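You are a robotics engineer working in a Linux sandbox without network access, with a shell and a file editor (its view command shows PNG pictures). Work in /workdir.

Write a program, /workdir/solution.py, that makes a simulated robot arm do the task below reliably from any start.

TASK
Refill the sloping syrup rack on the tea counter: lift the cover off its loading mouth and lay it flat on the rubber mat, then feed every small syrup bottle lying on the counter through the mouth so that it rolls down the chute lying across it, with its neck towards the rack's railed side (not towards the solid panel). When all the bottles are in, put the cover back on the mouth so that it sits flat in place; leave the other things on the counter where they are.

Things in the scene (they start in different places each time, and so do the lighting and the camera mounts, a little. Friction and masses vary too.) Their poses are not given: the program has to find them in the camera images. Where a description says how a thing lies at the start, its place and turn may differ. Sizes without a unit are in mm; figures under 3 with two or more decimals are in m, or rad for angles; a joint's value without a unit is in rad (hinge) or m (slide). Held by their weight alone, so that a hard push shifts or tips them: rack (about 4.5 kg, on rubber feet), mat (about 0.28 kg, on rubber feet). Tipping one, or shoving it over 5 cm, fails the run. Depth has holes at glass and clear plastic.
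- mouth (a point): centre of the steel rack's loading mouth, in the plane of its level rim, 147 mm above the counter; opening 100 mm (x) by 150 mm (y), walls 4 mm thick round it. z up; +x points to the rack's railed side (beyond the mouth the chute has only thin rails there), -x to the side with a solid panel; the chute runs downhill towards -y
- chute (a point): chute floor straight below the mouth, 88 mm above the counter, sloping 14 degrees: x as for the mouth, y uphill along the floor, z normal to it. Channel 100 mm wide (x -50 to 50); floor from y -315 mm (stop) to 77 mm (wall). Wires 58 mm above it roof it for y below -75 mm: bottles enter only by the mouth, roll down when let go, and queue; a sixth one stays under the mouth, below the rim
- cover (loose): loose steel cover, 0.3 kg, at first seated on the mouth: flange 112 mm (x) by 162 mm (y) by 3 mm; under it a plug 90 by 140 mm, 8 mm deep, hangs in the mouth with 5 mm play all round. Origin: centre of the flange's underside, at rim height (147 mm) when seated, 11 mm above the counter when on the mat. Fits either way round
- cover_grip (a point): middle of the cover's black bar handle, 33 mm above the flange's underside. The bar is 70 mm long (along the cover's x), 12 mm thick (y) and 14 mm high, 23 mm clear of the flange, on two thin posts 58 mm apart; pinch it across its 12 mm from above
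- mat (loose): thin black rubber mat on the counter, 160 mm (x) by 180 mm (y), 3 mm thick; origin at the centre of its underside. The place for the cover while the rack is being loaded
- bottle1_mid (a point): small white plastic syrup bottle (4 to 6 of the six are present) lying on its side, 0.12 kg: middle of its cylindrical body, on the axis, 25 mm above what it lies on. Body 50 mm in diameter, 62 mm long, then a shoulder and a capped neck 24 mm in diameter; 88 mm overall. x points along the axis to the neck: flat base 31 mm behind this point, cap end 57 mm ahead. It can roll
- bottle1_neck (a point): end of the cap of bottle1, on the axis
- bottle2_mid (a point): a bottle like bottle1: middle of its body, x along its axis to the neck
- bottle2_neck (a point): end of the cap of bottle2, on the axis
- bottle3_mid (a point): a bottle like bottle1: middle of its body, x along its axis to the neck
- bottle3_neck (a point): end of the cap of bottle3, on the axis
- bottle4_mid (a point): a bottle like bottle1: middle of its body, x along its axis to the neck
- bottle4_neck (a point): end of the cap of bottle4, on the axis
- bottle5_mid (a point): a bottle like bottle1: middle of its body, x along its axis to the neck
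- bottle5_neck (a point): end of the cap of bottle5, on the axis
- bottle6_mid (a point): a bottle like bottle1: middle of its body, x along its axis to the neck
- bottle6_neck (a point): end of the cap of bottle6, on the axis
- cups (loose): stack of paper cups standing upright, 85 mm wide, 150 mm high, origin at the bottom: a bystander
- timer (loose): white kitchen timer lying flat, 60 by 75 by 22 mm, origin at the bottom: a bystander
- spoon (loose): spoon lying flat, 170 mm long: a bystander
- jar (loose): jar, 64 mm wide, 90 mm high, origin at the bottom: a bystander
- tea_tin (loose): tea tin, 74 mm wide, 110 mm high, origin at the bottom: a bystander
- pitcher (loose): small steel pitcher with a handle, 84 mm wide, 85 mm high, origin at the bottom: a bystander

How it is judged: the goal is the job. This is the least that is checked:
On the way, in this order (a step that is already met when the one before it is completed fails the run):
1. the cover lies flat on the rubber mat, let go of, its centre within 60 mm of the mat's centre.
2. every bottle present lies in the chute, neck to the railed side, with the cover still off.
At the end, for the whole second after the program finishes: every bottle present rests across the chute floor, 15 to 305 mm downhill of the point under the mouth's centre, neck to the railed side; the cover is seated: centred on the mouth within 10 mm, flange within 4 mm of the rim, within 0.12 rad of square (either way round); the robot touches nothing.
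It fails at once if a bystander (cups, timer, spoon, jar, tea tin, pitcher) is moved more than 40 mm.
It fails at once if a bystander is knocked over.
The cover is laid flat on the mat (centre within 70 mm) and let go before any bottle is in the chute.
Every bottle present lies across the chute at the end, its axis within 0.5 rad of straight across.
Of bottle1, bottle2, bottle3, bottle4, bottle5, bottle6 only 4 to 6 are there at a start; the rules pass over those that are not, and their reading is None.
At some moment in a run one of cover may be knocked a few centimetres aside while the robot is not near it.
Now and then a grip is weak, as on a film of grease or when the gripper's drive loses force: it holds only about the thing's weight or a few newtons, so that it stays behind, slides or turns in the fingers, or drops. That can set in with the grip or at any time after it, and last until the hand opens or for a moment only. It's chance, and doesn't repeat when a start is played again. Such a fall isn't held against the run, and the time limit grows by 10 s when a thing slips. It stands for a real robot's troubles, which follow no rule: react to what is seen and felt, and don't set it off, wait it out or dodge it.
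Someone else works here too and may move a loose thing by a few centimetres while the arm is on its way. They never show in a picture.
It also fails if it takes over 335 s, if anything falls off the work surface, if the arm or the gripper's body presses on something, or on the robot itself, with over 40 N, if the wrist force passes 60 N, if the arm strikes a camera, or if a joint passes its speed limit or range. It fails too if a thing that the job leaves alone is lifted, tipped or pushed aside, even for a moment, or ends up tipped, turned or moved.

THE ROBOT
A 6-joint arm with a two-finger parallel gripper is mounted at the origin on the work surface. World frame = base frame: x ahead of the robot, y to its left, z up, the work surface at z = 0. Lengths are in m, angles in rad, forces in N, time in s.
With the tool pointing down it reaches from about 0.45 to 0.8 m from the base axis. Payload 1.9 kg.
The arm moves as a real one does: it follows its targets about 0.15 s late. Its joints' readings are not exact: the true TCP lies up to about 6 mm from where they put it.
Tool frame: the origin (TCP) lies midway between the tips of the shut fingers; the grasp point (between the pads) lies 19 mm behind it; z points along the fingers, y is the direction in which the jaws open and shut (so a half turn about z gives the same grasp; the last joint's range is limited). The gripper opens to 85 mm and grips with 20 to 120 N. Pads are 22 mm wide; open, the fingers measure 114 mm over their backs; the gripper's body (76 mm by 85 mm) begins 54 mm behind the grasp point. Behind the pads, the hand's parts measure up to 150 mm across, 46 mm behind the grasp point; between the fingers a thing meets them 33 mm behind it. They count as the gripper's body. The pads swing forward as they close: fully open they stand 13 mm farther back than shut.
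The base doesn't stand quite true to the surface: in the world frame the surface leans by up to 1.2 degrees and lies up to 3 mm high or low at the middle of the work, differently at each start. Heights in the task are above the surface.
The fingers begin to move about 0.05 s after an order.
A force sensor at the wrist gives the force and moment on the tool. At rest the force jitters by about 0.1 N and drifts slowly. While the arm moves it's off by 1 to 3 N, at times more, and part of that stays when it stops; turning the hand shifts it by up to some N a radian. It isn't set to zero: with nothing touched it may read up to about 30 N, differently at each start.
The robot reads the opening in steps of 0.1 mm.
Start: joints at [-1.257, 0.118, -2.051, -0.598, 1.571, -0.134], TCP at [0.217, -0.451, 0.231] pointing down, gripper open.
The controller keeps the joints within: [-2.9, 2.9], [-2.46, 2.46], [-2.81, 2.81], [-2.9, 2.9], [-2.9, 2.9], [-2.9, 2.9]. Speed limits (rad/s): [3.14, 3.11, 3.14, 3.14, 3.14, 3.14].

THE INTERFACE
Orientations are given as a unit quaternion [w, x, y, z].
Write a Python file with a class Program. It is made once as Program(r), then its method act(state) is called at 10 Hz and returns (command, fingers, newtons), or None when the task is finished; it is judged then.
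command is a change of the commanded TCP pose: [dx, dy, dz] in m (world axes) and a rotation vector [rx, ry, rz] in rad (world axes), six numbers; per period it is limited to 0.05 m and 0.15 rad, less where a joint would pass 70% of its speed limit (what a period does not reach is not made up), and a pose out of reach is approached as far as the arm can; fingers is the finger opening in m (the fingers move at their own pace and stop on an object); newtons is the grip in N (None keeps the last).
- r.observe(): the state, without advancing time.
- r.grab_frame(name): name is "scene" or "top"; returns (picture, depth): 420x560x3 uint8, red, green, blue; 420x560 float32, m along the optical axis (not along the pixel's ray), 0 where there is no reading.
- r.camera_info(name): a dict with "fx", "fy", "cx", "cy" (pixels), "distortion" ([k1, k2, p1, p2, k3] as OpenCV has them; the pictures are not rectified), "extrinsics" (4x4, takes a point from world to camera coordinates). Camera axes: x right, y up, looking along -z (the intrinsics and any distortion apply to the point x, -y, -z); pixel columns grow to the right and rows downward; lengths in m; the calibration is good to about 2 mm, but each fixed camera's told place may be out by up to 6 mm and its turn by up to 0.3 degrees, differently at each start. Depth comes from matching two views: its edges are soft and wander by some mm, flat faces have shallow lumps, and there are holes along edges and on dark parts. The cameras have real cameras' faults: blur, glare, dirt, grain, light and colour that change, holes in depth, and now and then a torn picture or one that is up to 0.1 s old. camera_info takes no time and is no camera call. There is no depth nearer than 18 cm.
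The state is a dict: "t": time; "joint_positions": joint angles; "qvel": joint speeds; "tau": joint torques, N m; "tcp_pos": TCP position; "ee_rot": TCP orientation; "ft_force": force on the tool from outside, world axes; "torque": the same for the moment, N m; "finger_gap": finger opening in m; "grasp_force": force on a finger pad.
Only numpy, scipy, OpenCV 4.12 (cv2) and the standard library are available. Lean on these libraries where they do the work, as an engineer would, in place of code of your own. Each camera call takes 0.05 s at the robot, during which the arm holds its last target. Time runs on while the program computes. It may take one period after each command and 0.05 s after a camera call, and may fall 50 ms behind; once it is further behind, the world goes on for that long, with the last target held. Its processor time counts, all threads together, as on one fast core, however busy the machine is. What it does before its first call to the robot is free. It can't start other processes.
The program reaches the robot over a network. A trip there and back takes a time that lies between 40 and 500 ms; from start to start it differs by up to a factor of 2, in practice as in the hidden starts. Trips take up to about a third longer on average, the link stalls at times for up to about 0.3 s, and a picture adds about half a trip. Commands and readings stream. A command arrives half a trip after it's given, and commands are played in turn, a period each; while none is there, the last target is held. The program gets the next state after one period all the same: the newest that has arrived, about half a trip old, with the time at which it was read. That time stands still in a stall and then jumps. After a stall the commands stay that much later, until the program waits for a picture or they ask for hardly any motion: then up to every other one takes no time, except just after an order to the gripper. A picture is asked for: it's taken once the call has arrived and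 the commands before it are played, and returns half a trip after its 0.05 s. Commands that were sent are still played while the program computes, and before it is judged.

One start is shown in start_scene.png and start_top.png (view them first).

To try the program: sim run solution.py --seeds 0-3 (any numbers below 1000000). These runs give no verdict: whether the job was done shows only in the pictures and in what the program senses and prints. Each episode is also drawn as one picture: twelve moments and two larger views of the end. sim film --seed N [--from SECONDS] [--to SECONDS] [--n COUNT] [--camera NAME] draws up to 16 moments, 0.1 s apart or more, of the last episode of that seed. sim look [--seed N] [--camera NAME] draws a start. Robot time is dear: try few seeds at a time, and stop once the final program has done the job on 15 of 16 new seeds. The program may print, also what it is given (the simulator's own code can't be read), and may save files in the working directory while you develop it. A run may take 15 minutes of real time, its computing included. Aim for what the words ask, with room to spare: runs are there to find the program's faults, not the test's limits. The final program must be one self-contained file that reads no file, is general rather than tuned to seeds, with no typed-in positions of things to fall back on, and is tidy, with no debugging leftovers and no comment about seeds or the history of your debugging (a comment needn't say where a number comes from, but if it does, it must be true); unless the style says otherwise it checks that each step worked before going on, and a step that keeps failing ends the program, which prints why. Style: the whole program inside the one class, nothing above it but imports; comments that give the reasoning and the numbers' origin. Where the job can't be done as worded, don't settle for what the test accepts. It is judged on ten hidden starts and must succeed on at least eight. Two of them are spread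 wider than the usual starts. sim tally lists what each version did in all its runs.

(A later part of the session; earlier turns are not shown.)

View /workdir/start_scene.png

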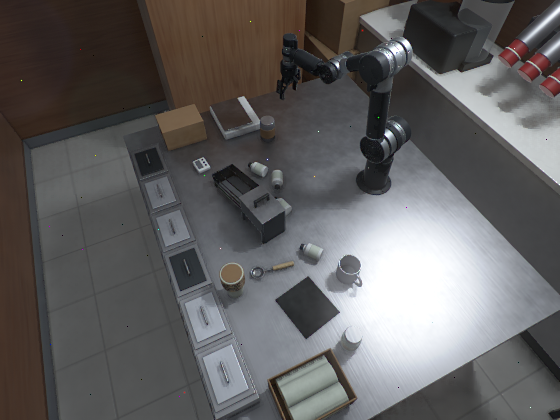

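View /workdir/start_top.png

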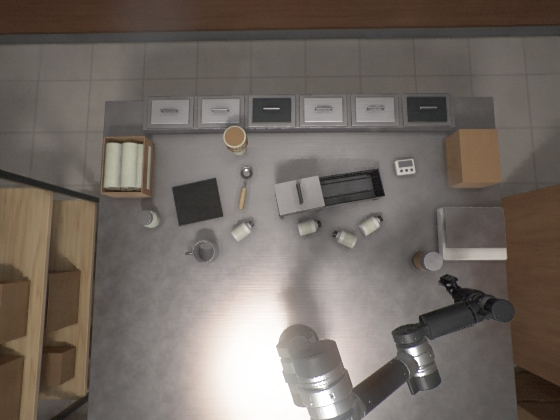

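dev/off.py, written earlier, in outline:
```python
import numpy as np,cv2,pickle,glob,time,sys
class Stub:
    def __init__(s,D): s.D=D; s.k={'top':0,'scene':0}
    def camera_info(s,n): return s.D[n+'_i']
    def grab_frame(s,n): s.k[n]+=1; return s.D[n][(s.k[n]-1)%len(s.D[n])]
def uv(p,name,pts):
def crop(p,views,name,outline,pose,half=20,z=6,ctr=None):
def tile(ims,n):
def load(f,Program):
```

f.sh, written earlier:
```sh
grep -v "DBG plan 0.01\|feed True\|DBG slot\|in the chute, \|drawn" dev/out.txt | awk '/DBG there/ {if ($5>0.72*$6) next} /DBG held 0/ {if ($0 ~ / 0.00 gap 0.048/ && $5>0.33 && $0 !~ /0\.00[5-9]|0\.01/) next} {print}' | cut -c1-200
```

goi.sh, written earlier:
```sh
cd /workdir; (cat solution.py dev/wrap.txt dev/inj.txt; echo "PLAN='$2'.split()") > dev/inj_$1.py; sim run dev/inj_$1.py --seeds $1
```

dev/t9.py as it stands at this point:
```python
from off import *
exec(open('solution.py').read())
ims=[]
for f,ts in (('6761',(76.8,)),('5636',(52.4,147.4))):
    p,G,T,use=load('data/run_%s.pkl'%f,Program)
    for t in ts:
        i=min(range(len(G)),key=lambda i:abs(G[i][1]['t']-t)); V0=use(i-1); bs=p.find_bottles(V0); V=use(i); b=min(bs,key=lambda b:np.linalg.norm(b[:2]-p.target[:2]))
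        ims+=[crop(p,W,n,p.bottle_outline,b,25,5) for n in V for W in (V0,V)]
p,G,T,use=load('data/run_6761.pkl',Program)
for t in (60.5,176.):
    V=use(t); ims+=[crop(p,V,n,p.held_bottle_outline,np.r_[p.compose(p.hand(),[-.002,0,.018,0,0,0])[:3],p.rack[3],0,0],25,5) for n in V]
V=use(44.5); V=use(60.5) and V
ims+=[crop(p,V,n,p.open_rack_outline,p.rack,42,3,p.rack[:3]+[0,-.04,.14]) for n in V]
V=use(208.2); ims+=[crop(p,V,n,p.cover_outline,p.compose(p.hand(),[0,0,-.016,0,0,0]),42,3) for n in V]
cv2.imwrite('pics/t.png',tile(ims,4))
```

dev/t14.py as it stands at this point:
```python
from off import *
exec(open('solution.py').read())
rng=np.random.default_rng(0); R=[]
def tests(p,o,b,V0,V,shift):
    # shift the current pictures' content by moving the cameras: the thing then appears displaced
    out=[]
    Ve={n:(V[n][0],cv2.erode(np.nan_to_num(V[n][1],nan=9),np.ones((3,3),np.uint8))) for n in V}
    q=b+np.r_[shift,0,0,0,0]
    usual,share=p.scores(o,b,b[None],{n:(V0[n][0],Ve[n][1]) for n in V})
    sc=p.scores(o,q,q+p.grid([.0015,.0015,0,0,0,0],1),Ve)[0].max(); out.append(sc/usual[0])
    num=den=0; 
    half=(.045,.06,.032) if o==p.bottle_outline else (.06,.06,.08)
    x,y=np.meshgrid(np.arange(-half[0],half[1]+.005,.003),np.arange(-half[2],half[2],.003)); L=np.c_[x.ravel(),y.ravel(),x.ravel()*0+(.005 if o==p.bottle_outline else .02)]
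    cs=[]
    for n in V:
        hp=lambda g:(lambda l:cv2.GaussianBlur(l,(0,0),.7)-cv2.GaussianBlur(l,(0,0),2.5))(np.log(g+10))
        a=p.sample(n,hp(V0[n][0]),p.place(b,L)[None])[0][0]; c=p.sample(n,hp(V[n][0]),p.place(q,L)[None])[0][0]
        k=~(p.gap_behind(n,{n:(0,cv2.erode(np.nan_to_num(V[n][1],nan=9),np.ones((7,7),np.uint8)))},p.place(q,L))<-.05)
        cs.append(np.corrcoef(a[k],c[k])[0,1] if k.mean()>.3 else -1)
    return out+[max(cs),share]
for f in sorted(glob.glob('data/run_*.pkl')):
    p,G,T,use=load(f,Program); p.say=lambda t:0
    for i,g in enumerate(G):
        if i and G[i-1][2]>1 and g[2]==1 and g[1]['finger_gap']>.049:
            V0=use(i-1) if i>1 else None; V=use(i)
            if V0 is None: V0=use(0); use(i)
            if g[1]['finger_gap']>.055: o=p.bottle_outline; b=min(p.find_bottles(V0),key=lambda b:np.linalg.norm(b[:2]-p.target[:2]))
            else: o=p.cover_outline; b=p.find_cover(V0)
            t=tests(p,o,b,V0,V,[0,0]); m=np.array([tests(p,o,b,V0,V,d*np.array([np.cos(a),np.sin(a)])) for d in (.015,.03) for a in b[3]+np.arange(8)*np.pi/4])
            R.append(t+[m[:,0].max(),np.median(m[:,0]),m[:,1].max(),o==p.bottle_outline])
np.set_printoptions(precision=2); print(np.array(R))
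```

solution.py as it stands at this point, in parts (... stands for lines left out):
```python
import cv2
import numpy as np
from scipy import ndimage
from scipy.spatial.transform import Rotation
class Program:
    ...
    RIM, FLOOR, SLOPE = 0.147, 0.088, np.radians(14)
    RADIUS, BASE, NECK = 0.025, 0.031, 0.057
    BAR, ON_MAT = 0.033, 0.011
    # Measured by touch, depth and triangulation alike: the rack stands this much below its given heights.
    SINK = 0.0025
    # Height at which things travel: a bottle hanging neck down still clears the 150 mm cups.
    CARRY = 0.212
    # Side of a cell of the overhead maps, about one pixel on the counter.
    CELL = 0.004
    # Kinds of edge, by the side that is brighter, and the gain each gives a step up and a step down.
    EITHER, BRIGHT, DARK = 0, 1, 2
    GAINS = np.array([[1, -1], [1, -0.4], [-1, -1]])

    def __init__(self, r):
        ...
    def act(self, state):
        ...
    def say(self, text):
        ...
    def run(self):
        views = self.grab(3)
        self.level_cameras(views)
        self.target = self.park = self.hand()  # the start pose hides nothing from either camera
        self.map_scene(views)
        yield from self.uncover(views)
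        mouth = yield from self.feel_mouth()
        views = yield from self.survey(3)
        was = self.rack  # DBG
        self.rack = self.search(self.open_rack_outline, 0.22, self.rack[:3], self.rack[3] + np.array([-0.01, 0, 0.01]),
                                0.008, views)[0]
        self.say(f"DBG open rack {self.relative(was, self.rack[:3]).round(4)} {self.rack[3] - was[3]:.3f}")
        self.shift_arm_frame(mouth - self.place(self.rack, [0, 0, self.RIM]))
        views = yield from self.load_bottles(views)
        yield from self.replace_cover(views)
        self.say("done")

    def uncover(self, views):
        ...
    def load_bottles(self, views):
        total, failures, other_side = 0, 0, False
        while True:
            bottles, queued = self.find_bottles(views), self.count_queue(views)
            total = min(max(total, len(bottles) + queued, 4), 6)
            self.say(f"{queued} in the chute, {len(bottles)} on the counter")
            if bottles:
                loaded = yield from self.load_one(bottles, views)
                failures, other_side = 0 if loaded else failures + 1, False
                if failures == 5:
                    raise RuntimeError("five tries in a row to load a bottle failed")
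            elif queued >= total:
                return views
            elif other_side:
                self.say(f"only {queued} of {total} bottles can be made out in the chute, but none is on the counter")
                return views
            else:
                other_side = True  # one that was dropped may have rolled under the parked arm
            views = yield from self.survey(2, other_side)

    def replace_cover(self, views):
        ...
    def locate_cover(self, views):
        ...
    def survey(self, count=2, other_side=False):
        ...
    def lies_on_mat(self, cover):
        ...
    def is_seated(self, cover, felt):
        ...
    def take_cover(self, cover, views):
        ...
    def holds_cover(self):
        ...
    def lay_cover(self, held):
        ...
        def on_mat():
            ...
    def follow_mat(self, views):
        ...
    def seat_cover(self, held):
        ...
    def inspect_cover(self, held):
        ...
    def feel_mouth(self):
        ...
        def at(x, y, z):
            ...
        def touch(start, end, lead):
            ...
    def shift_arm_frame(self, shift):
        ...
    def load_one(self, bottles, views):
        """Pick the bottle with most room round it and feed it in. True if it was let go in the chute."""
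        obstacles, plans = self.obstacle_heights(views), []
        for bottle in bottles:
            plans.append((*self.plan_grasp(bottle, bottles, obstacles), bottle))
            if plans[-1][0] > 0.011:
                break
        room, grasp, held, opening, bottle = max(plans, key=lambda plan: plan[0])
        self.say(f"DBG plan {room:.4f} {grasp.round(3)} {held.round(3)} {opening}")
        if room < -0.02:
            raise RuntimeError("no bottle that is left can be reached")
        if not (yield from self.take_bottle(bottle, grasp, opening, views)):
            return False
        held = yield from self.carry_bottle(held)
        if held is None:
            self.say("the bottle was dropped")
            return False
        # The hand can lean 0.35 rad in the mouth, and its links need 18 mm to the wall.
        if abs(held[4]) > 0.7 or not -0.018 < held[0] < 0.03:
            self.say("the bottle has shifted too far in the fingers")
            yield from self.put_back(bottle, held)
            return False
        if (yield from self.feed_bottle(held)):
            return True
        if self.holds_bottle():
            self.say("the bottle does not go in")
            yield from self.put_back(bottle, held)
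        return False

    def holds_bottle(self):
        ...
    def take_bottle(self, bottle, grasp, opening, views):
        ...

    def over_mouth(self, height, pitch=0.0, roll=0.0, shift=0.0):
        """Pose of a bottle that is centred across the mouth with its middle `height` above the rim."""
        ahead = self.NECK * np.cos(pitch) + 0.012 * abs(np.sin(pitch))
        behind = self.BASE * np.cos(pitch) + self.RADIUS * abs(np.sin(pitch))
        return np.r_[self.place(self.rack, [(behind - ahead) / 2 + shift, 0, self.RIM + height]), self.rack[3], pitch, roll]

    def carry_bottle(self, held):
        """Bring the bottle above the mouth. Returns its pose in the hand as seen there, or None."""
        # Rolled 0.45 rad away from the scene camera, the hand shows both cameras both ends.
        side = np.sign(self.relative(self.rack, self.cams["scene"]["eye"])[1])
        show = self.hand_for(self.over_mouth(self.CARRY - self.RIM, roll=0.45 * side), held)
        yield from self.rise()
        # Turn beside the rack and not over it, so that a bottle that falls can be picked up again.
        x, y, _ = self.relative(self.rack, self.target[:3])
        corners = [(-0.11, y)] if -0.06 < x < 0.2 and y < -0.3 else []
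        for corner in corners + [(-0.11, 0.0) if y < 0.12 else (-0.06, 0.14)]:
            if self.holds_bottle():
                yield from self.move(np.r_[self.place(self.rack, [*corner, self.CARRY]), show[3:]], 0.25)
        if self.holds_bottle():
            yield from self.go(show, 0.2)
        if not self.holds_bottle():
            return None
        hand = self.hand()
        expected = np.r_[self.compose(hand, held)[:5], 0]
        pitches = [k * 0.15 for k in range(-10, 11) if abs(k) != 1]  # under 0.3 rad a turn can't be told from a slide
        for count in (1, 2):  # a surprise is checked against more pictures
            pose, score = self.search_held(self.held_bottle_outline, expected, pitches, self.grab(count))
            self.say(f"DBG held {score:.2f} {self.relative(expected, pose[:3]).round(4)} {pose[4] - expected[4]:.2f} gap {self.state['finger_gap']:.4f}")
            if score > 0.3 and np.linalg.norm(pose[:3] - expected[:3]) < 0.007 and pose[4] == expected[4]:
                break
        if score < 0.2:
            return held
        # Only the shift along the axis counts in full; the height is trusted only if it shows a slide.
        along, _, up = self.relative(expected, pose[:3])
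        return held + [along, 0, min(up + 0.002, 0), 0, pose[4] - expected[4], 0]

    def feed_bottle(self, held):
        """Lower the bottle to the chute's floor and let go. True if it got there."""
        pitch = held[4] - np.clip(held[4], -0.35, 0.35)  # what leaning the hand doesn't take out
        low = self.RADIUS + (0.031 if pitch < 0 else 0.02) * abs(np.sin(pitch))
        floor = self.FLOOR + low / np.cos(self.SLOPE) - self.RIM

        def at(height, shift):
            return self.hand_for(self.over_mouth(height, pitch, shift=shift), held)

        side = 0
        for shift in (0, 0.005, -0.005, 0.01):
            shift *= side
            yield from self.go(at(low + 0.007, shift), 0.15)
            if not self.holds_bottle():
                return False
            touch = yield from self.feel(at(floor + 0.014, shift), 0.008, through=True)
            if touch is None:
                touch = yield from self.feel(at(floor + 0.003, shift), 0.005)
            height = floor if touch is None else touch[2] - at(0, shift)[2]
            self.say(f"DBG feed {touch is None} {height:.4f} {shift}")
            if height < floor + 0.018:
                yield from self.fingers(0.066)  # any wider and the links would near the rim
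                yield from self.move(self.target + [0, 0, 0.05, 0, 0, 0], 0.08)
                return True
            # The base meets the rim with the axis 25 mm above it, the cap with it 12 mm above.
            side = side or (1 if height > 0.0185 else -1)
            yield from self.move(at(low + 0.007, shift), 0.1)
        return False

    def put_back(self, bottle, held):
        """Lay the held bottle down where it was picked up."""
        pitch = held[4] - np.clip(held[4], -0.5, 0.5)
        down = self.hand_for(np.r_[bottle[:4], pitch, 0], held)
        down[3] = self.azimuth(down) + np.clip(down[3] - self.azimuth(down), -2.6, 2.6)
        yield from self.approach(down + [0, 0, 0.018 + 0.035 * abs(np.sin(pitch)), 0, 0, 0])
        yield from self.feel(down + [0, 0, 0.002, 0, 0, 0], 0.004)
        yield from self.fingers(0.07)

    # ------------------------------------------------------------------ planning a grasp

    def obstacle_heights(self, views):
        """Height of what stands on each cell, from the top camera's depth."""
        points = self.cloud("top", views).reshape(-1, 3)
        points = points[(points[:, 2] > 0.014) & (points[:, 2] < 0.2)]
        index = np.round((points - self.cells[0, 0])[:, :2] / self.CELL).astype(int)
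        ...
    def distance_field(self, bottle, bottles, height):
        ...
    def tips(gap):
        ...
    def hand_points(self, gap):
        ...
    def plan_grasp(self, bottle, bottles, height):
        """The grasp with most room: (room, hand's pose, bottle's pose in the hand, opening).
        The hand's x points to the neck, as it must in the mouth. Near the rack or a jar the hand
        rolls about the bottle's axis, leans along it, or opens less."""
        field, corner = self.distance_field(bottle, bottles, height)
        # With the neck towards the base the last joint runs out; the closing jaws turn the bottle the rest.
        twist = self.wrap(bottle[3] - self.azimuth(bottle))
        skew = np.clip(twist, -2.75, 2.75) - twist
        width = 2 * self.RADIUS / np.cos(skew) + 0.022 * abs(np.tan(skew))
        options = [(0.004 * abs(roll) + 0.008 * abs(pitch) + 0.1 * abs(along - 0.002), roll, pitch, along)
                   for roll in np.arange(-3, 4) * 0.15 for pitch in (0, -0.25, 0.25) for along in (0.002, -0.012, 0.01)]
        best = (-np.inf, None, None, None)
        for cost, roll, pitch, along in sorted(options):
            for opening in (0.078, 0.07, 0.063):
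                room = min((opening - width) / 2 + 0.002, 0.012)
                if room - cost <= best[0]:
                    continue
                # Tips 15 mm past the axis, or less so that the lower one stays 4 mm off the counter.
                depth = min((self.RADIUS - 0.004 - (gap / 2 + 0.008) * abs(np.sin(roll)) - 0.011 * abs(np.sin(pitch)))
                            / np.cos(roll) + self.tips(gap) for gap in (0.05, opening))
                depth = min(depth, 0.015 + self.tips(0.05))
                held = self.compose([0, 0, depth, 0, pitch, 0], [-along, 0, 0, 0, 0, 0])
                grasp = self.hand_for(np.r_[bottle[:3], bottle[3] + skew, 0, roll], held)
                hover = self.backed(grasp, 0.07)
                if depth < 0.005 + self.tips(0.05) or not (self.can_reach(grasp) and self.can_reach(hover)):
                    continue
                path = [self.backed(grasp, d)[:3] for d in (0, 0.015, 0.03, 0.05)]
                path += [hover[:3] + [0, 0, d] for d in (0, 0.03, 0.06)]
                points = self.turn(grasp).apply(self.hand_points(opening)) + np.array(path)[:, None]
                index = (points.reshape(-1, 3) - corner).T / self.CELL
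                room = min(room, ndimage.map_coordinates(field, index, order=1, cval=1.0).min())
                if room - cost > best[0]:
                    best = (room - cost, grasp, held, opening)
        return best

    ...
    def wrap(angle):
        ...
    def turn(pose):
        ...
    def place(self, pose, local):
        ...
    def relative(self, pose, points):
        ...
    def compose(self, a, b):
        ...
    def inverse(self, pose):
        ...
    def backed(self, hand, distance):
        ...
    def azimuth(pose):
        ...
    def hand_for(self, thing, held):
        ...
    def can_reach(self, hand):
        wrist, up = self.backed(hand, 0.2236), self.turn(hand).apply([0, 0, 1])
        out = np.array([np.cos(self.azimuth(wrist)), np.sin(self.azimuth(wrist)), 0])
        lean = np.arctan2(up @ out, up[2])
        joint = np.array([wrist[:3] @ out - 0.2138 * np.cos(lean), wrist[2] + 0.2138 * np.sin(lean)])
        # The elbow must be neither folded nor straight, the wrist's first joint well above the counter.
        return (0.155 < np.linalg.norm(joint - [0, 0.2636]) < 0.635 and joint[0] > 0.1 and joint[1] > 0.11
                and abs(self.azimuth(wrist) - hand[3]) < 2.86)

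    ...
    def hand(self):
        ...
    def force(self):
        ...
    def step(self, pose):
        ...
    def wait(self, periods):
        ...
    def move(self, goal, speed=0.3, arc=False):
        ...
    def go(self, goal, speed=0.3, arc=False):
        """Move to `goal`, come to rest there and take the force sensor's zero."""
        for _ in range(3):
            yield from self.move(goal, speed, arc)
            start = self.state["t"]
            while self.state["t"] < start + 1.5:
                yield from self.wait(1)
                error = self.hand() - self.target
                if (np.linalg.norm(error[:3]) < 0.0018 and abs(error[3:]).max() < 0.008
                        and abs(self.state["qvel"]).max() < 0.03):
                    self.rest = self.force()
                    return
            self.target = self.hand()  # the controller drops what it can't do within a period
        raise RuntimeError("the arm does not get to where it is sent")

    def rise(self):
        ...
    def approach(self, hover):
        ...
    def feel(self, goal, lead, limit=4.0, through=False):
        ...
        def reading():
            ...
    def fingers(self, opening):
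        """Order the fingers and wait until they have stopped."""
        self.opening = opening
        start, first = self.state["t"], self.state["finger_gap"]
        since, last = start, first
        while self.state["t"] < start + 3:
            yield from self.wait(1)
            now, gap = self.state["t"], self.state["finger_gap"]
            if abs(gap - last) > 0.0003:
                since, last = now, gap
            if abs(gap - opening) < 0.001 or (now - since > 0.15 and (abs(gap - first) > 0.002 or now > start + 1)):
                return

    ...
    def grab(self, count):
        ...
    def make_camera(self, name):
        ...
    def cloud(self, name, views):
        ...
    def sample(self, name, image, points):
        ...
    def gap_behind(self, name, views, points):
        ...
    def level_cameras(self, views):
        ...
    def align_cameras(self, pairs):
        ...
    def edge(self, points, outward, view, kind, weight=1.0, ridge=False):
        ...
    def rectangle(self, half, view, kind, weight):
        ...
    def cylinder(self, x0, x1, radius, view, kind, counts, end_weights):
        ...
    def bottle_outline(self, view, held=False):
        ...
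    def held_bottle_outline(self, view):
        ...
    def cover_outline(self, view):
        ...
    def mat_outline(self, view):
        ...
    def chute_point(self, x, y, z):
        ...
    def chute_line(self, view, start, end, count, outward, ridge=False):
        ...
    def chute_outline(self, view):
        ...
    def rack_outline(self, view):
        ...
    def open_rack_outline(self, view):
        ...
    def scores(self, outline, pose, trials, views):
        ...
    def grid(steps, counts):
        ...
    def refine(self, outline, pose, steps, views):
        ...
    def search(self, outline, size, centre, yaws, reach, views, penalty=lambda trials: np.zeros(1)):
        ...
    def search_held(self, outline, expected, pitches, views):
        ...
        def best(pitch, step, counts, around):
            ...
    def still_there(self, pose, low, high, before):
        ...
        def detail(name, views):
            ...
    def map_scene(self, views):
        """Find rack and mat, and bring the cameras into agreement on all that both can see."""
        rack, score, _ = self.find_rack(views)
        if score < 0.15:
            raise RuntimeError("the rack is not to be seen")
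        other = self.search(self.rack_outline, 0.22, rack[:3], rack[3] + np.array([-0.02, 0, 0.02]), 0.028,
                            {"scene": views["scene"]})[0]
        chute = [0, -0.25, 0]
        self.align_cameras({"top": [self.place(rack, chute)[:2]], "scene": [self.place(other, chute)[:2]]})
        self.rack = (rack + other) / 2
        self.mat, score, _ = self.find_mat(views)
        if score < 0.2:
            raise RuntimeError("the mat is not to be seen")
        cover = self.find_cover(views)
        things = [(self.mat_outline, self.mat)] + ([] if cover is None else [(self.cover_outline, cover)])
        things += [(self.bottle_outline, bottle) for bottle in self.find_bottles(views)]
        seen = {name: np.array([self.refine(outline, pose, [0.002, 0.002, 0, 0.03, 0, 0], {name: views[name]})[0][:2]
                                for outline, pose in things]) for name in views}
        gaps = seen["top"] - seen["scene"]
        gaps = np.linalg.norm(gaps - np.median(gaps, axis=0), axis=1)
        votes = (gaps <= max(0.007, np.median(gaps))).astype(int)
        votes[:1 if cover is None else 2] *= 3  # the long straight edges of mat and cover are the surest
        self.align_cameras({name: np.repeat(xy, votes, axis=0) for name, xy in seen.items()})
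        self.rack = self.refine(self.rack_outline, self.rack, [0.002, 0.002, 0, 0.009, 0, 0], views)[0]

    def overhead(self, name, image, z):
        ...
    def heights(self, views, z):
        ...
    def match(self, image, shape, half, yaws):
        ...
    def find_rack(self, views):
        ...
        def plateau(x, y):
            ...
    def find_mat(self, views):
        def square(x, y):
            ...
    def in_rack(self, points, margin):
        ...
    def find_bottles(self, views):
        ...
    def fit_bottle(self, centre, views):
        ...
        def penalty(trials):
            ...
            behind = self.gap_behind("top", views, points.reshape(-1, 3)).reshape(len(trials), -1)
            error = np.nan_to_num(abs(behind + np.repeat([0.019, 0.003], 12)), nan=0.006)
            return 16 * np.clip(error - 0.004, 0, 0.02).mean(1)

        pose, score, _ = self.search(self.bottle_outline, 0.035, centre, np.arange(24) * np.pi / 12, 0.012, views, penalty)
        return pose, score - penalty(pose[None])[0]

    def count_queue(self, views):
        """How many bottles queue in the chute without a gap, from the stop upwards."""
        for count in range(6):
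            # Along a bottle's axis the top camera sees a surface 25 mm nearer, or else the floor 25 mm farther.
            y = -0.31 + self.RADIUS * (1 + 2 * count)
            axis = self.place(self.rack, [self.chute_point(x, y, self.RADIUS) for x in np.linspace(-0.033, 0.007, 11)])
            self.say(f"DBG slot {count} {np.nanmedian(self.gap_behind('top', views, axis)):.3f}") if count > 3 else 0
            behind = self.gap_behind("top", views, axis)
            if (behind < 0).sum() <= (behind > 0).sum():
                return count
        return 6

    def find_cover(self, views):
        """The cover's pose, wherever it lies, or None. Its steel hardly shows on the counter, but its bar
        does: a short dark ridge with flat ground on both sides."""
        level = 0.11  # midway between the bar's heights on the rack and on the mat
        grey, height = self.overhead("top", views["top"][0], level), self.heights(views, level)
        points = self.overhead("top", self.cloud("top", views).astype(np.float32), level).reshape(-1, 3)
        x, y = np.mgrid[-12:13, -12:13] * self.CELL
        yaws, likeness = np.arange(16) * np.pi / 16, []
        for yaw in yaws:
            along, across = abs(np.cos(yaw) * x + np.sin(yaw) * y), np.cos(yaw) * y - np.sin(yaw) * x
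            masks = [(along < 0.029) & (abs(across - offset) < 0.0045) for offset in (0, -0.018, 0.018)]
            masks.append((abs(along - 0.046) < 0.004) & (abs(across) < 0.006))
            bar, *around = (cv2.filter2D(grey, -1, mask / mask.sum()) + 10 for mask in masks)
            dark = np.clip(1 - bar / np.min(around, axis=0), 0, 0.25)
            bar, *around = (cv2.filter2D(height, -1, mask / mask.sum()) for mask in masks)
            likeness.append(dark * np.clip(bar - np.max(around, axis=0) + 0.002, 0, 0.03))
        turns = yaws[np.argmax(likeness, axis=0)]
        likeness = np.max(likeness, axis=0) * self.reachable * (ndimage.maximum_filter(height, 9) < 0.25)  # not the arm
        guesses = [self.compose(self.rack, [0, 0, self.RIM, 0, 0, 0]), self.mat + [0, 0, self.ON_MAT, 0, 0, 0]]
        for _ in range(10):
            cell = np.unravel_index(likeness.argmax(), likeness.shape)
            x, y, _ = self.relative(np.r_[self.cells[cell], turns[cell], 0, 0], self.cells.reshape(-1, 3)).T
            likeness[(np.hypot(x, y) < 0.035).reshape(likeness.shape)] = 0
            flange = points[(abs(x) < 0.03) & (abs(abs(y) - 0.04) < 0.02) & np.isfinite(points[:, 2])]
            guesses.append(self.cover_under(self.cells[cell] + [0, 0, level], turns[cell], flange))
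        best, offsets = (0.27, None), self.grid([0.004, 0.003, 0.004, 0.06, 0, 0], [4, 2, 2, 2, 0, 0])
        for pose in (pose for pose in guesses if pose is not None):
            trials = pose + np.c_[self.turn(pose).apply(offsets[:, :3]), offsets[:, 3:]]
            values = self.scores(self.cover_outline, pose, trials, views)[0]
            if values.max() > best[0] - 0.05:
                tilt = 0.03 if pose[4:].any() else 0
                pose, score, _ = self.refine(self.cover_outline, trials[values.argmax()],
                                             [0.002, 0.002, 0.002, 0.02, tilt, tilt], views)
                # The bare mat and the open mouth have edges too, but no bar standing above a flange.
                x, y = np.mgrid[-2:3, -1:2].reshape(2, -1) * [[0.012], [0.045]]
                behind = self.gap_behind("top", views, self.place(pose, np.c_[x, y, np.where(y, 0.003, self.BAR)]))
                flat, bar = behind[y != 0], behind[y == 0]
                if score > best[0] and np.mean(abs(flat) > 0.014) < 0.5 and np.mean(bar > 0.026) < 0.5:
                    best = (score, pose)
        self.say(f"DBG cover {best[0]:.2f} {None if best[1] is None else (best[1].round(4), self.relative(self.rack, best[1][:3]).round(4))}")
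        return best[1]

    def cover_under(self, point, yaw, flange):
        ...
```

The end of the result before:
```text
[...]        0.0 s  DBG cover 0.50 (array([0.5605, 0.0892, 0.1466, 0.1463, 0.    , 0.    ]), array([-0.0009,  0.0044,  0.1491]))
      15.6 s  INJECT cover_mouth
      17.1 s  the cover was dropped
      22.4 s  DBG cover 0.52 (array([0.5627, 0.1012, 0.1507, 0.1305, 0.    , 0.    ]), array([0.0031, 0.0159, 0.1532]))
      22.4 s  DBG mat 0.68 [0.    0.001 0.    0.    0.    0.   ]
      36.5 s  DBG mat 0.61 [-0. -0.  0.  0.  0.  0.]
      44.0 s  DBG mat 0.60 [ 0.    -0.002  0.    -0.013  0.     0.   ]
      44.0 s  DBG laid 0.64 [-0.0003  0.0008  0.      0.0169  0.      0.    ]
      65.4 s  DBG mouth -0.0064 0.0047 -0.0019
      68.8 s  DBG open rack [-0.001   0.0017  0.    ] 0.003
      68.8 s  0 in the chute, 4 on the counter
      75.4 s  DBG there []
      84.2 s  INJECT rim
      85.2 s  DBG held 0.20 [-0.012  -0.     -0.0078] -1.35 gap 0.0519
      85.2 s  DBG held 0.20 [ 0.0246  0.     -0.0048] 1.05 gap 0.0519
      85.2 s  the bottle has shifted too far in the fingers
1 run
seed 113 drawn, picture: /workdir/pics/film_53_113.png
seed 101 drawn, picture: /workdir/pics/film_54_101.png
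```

```bash
cd /workdir; sim film --seed 101 --from 85.5 --to 89.8 --n 6; cat > dev/t9.py <<'E'
from off import *
exec(open('solution.py').read())
ims=[]
p,G,T,use=load('data/run_5371.pkl',Program)
for t in (112.2,147.,176.5,209.3):
    V=use(t); ims+=[crop(p,V,n,p.open_rack_outline,p.rack,62,4,p.place(p.rack,[0,-.12,.08])) for n in V]
cv2.imwrite('pics/t.png',tile(ims,4))
p,G,T,use=load('data/run_9747.pkl',Program)
for r in T[-45::3]: s=r[1]; print('%.1f'%s['t'],r[2].round(3),s['joint_positions'].round(2),s['ft_force'].round(1),round(s['finger_gap'],3))
print(T[-1][3])
E
python3 dev/t9.py; ls -t pics | head -3
```

View /workdir/pics/t.png

View /workdir/pics/film_54_101.png

```text
picture: /workdir/pics/part_1_101.png
82.7 [ 0.446  0.002  0.035 -0.04   0.002  0.   ] [-0.14  0.68 -2.49 -1.62  1.56 -0.1 ] [  9.5 -16.4  -5.6] 0.048
82.9 [ 0.447  0.001  0.073 -0.04  -0.004 -0.001] [-0.14  0.52 -2.49 -1.46  1.56 -0.1 ] [  9.2 -16.7  -5.5] 0.048
83.1 [ 0.443  0.002  0.085 -0.04   0.008  0.001] [-0.14  0.45 -2.49 -1.38  1.56 -0.1 ] [  9.7 -15.8  -7.6] 0.048
83.5 [ 0.445  0.001  0.174 -0.04   0.001  0.   ] [-0.14  0.1  -2.38 -0.93  1.56 -0.1 ] [  7.8 -16.3  -5.2] 0.048
83.8 [ 0.445  0.002  0.21  -0.038 -0.001  0.006] [-0.14 -0.01 -2.32 -0.76  1.57 -0.1 ] [  9.1 -17.7  -4.5] 0.048
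84.1 [0.448 0.041 0.21  0.081 0.004 0.254] [-0.17 -0.   -2.28 -0.66  1.81 -0.26] [  8.1 -17.   -4.8] 0.048
84.4 [0.454 0.067 0.209 0.16  0.    0.436] [-0.19  0.04 -2.22 -0.55  1.97 -0.38] [  9.1 -16.6  -5.6] 0.048
84.7 [0.49  0.075 0.203 0.162 0.004 0.449] [-0.16  0.15 -2.12 -0.56  1.99 -0.36] [  7.8 -16.7  -4.5] 0.054
85.0 [0.542 0.088 0.193 0.162 0.005 0.45 ] [-0.13  0.3  -1.97 -0.58  1.99 -0.32] [  9.8 -17.   -5.2] 0.054
88.0 [0.549 0.092 0.193 0.164 0.    0.45 ] [-0.12  0.32 -1.95 -0.59  1.99 -0.31] [  9.1 -16.4  -4.3] 0.0
88.3 [ 0.55   0.092  0.194  0.163 -0.007  0.448] [-0.12  0.32 -1.95 -0.6   1.99 -0.31] [  9.6 -16.8  -3.8] 0.0
88.6 [ 0.526  0.071  0.198  0.12  -0.127  0.342] [-0.14  0.24 -2.18 -0.9   1.93 -0.27] [ 10.  -16.8  -5.7] 0.0
88.9 [ 0.473  0.03   0.205  0.027 -0.351  0.139] [-0.17  0.23 -2.58 -1.58  1.77 -0.19] [  8.7 -16.1  -5.5] 0.0
89.2 [ 0.45   0.017  0.204 -0.014 -0.437  0.061] [-0.17  0.36 -2.73 -1.96  1.69 -0.14] [  9.7 -16.1  -4.6] 0.0
89.5 [ 0.45   0.016  0.148 -0.015 -0.443  0.058] [-0.17  0.77 -2.75 -2.39  1.69 -0.14] [  9.2 -17.7  -3.1] 0.0
[ 0.4306  0.0026  0.0371 -0.0401 -0.5     0.    ]
t.png
part_1_101.png
film_54_101.png
```

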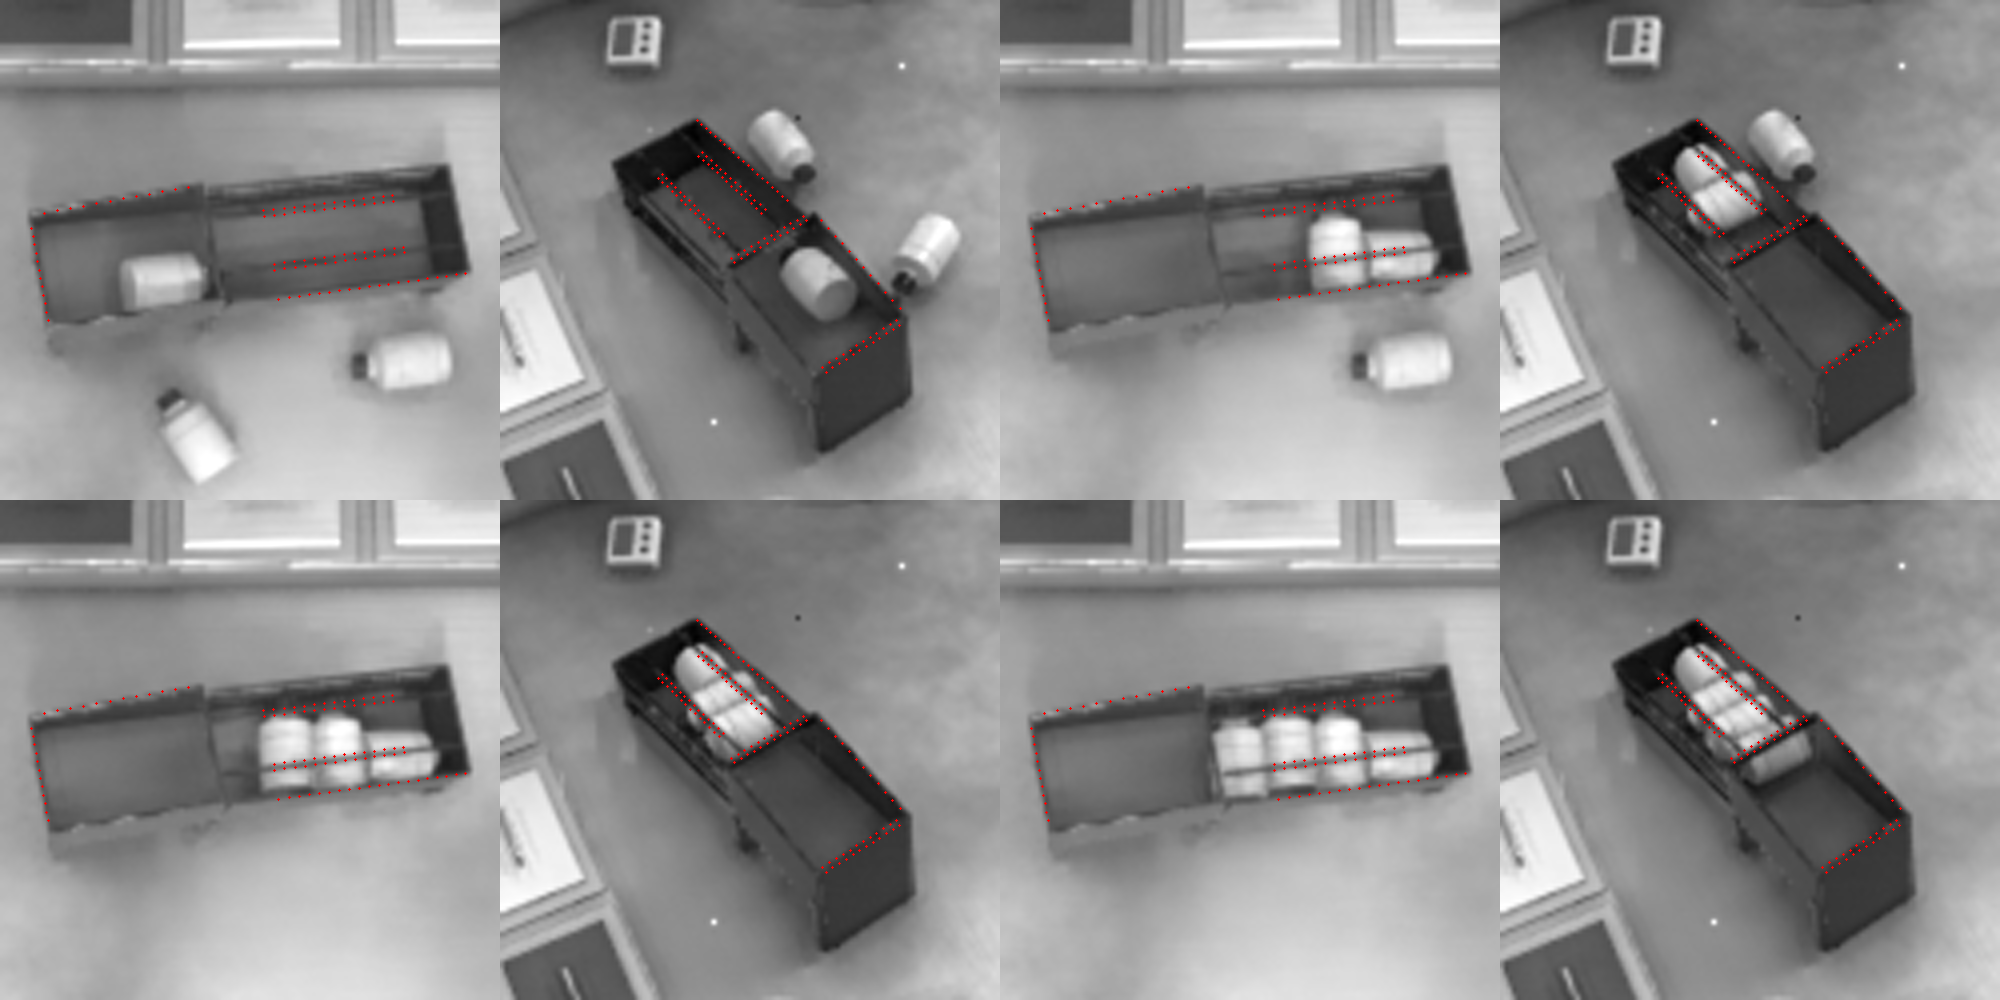

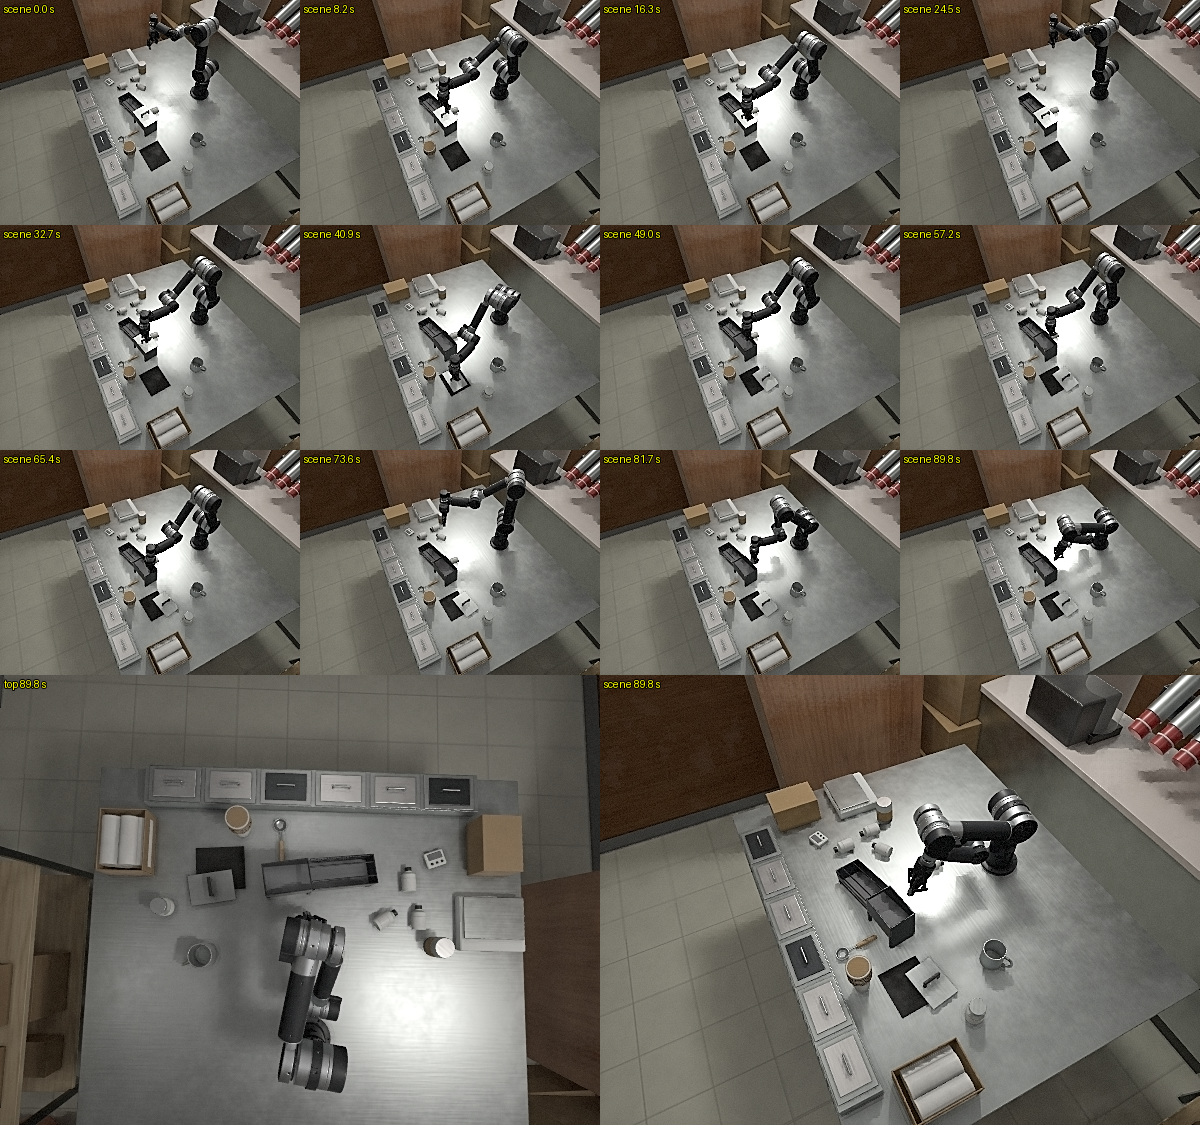

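```bash
cd /workdir; sim film --seed 113 --from 81.5 --to 86 --n 12 --camera top
```

```text
picture: /workdir/pics/part_2_113.png
```

View /workdir/pics/part_2_113.png

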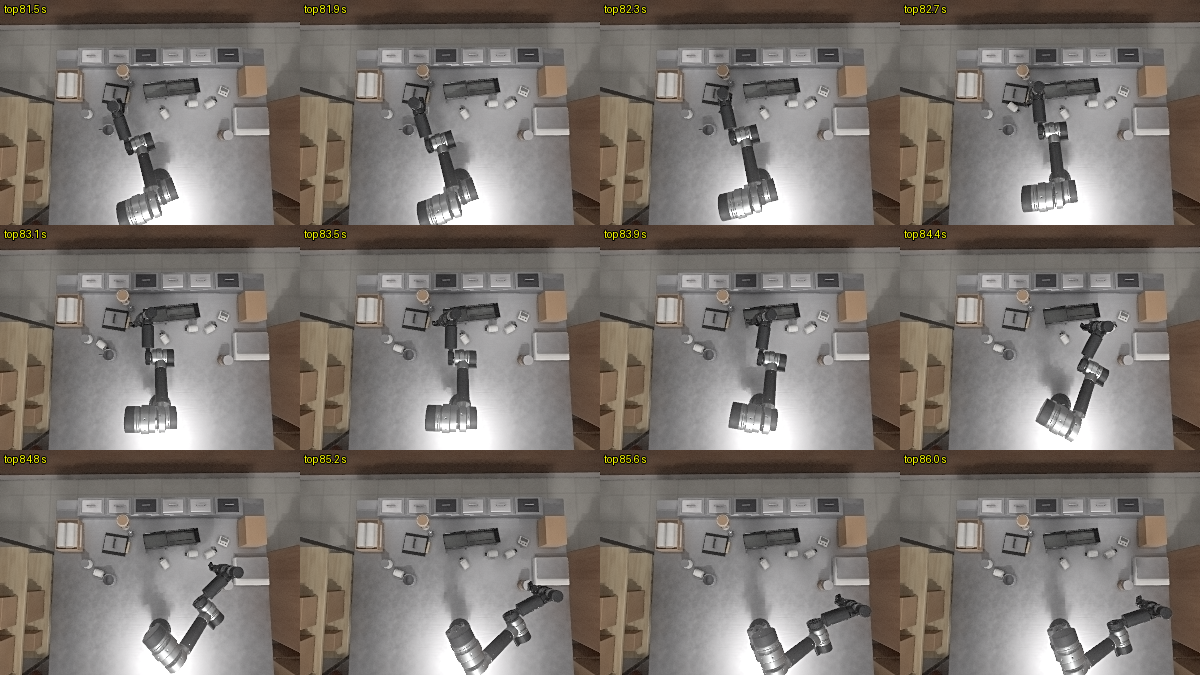

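```bash
cd /workdir; python3 - <<'E'
s=open('solution.py').read()
def rep(a,b):
    global s
    assert s.count(a)==1,(a,s.count(a)); s=s.replace(a,b)
a=s.index("    def carry_bottle(");b=s.index("        hand = self.hand()\n        expected")
s=s[:a]+'''    def carry_bottle(self, held):
        """Bring the bottle beside the mouth. Returns its pose in the hand as seen there, or None.
        It is kept off the rack until then: a bottle that falls on the counter can be picked up
        again, but one that tumbles into the chute lengthwise can't."""
        # Rolled 0.45 rad away from the scene camera, the hand shows both cameras both ends.
        side = np.sign(self.relative(self.rack, self.cams["scene"]["eye"])[1])
        show = self.hand_for(self.over_mouth(self.CARRY - self.RIM, roll=0.45 * side, shift=self.BESIDE), held)
        yield from self.rise()
        x, y, _ = self.relative(self.rack, self.target[:3])
        if x > -0.07:
            corner = np.r_[self.place(self.rack, [-0.11, y, self.CARRY]), self.target[3], 0, 0]
            if self.can_reach(corner):
                yield from self.move(corner, 0.22)
        if self.holds_bottle():
            yield from self.go(show, 0.22)
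        if not self.holds_bottle():
            return None
'''+s[b:]
rep('''        if score < 0.2:
            return held
        # Only''','''        yield from self.wait(1)
        if not self.holds_bottle():
            return None
        if score < 0.24:
            return held
        # Only''')
rep('''        side = 0
        for shift in (0, 0.005, -0.005, 0.01):
            shift *= side
            yield from self.go(at(low + 0.007, shift), 0.15)
''','''        # Stand the hand up before crossing the rim, and cross it low, so that any fall is short and level.
        yield from self.move(at(low + 0.012, self.BESIDE))
        side = 0
        for shift in (0, 0.005, -0.005, 0.01):
            shift *= side
            if self.holds_bottle():
                yield from self.go(at(low + 0.008, shift), 0.15)
''')
rep("yield from self.move(at(low + 0.007, shift), 0.1)","yield from self.move(at(low + 0.008, shift), 0.1)")
rep("    # Side of a cell","    # Shift from the mouth that leaves a bottle's cap 14 mm outside the panel.\n    BESIDE = -0.112\n    # Side of a cell")
a=s.index("    def put_back(");b=s.index("    # ------------------------------------------------------------------ planning")
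s=s[:a]+'''    def put_down(self, held, obstacles):
        """Lay the held bottle on the clearest spot near the mouth, to be picked up afresh."""
        flat = self.cells.reshape(-1, 3)
        taken = (obstacles > 0) | self.in_rack(self.cells, 0.02)
        for thing in (self.mat, self.cover):
            taken |= np.linalg.norm(self.cells - thing[:3], axis=2) < 0.12
        room = np.minimum(ndimage.distance_transform_edt(~taken).ravel() * self.CELL, 0.11)
        room -= 0.05 * np.linalg.norm(flat - self.rack[:3], axis=1) + (abs(np.hypot(*flat[:, :2].T) - 0.57) > 0.13)
        spot = flat[room.argmax()]
        # Its axis goes across the arm, so that leaning the hand doesn't fold the arm any further.
        pitch = held[4] - np.clip(held[4], -0.5, 0.5)
        down = self.hand_for(np.r_[spot[:2], self.RADIUS, self.azimuth(spot) + np.pi / 2, pitch, 0], held)
        yield from self.approach(down + [0, 0, 0.018 + 0.035 * abs(np.sin(pitch)), 0, 0, 0])
        if self.holds_bottle():
            yield from self.feel(down + [0, 0, 0.002, 0, 0, 0], 0.004)
        yield from self.fingers(0.07)

'''+s[b:]
s=s.replace("self.put_back(bottle, held)","self.put_down(held, obstacles)")
rep('''        # The elbow must be neither folded nor straight, the wrist's first joint well above the counter.
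        return (0.155 < np.linalg.norm(joint - [0, 0.2636]) < 0.635 and joint[0] > 0.1 and joint[1] > 0.11
                and abs(self.azimuth(wrist) - hand[3]) < 2.86)''','''        # The elbow must be neither folded nor straight, and the wrist's first joint off the counter and
        # the base: the arm meets itself with that joint about 0.14 m from the base axis.
        return (0.175 < np.linalg.norm(joint - [0, 0.2636]) < 0.635 and joint[0] > 0.165 and joint[1] > 0.11
                and abs(self.azimuth(wrist) - hand[3]) < 2.86)''')
rep("if depth < 0.005 + self.tips(0.05) or not (self.can_reach(grasp) and self.can_reach(hover)):","high = np.r_[hover[:2], self.CARRY, hover[3:]]\n                if depth < 0.005 + self.tips(0.05) or not all(map(self.can_reach, (grasp, hover, high))):")
a=s.index("    def count_queue(");b=s.index("    def find_cover(")
s=s[:a]+'''    def count_queue(self, views):
        """How many bottles lie across the chute. Along such a bottle's axis the top camera sees a
        surface 25 mm nearer, and at its neck one about level; along the empty floor, 25 mm farther."""
        body = [(x, y) for x in np.linspace(-0.033, 0.007, 6) for y in (-0.008, 0, 0.008)]
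        neck = [(x, 0) for x in np.linspace(0.014, 0.026, 4)]
        count, place = 0, -0.31 + self.RADIUS
        while place < 0:
            points = self.place(self.rack, [self.chute_point(x, place + y, self.RADIUS) for x, y in body + neck])
            behind = self.gap_behind("top", views, points)
            found = np.mean(behind[:len(body)] > -0.004) < 0.25 and np.mean(behind[:len(body)] < -0.004) > 0.4
            found = found and np.mean(behind[len(body):] > 0.008) <= 0.5
            count, place = count + found, place + (2 * self.RADIUS if found else 0.005)
        return count

'''+s[b:]
rep('''                self.say(f"only {queued} of {total} bottles can be made out in the chute, but none is on the counter")
                return views
''','''                raise RuntimeError(f"only {queued} of {total} bottles lie across the chute, and none is on the counter")
''')
rep('''        self.shift_arm_frame(mouth''','''        self.shift_arm_frame(mouth''')
rep('''        for thing in (self.mat, self.cover):
            taken |= np.linalg.norm(self.cells - thing[:3], axis=2) < 0.12
''','''        taken |= np.linalg.norm(self.cells - self.mat[:3], axis=2) < 0.16  # the cover may have been knocked off it
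''')
open('solution.py','w').write(s)
E
cat > dev/t9.py <<'E'
from off import *
exec(open('solution.py').read())
for f in sorted(glob.glob('data/run_*.pkl')):
    p,G,T,use=load(f,Program)
    print([int(p.count_queue(use(i))) for i,g in enumerate(G) if i and g[1]['tcp_pos'][1]<-.42 and g[1]['tcp_pos'][0]<.25])
E
python3 dev/t9.py
sed -i "s/'show': b and z > .18 and abs(x + .013) < .01 and still/'show': b and z > .18 and abs(x + .125) < .015 and still, 'over': b and .16 < z < .175 and abs(x + .013) < .01 and abs(y) < .02 and still/; s/'rim': b and z > .18/'rim': b and z > .16/" dev/inj.txt; rm data/run_*
(sh dev/goi.sh 113 "show over over over" > dev/o1.txt & sh dev/goi.sh 101 "rim over" > dev/o2.txt; wait); cat dev/o1.txt dev/o2.txt > dev/out.txt; sh dev/f.sh; grep drawn dev/out.txt
```

```text
[0, 0, 0, 0, 1, 1, 2, 3, 5]
[2, 0]
seed 113: ran (205.73 s, 7.56 s of it while the program computed)
  peaks (forces smoothed over 0.04 s; joint_speed as a share of its limit): {'wrist_N': 19.21, 'joint_speed': 0.47}
  printed:
       0.0 s  log /workdir/data/run_5371.pkl
       0.0 s  DBG cover 0.42 (array([0.6296, 0.0366, 0.1483, 0.1576, 0.    , 0.    ]), array([0.0024, 0.0058, 0.1508]))
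       0.0 s  DBG cover 0.42 (array([0.6296, 0.0358, 0.146 , 0.1566, 0.    , 0.    ]), array([0.0021, 0.0051, 0.1485]))
      16.8 s  DBG mat 0.58 [ 0.    -0.001  0.     0.015  0.     0.   ]
      24.5 s  DBG mat 0.59 [-0.    -0.001  0.    -0.012  0.     0.   ]
      24.5 s  DBG laid 0.48 [0.0015 0.0015 0.     0.0207 0.     0.    ]
      45.0 s  DBG mouth -0.0023 0.0048 -0.0004
      48.5 s  DBG open rack [-0.0009  0.0022  0.    ] 0.003
      48.5 s  0 in the chute, 4 on the counter
      66.6 s  INJECT show
      66.7 s  DBG held 0.30 [-0.0036  0.      0.0096] 1.20 gap 0.0484
      66.7 s  DBG held 0.31 [0.0036 0.     0.0006] 1.50 gap 0.0484
      69.1 s  the bottle was dropped
      71.5 s  0 in the chute, 4 on the counter
      76.6 s  DBG there [0.54 0.75]
      76.6 s  DBG there [0.56 0.78]
      76.6 s  the bottle has moved
      80.5 s  0 in the chute, 4 on the counter
      98.0 s  INJECT over
     108.2 s  0 in the chute, 3 on the counter
     113.9 s  DBG there [0.88]
     125.8 s  INJECT over
     135.5 s  1 in the chute, 2 on the counter
     156.9 s  INJECT over
     166.9 s  1 in the chute, 1 on the counter
     166.9 s  DBG plan 0.0094 [0.424 0.32  0.016 0.398 0.    0.45 ] [-0.01  0.    0.01  0.    0.    0.  ] 0.078
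     196.8 s  2 in the chute, 0 on the counter
     202.6 s  2 in the chute, 0 on the counter
     202.6 s  stopped: only 2 of 4 bottles lie across the chute, and none is on the counter
1 run
seed 101: ran (173.49 s, 6.24 s of it while the program computed)
  peaks (forces smoothed over 0.04 s; joint_speed as a share of its limit): {'wrist_N': 21.81, 'joint_speed': 0.41}; upsets: ['cover knocked at 29.1 s']
  printed:
       0.0 s  log /workdir/data/run_9747.pkl
       0.0 s  DBG cover 0.50 (array([0.5611, 0.0902, 0.1501, 0.1487, 0.    , 0.    ]), array([-0.0003,  0.0051,  0.1526]))
       0.0 s  DBG cover 0.50 (array([0.5607, 0.0891, 0.1463, 0.1463, 0.    , 0.    ]), array([-0.0017,  0.004 ,  0.1488]))
      17.4 s  DBG mat 0.58 [-0.001 -0.     0.     0.007  0.     0.   ]
      25.6 s  DBG mat 0.55 [ 0.001  0.     0.    -0.008  0.     0.   ]
      25.6 s  DBG laid 0.59 [-0.0005 -0.0015  0.      0.0199  0.      0.    ]
      49.0 s  DBG mouth -0.0078 0.0044 -0.0018
      52.4 s  DBG open rack [-0.0021  0.0013  0.    ] 0.007
      52.4 s  0 in the chute, 4 on the counter
      59.1 s  DBG there []
      71.0 s  INJECT rim
      75.1 s  0 in the chute, 3 on the counter
      95.2 s  INJECT over
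     105.6 s  1 in the chute, 2 on the counter
     134.2 s  2 in the chute, 1 on the counter
     163.6 s  3 in the chute, 0 on the counter
     169.9 s  3 in the chute, 0 on the counter
     169.9 s  stopped: only 3 of 4 bottles lie across the chute, and none is on the counter
1 run
seed 113 drawn, picture: /workdir/pics/film_55_113.png
seed 101 drawn, picture: /workdir/pics/film_56_101.png
```

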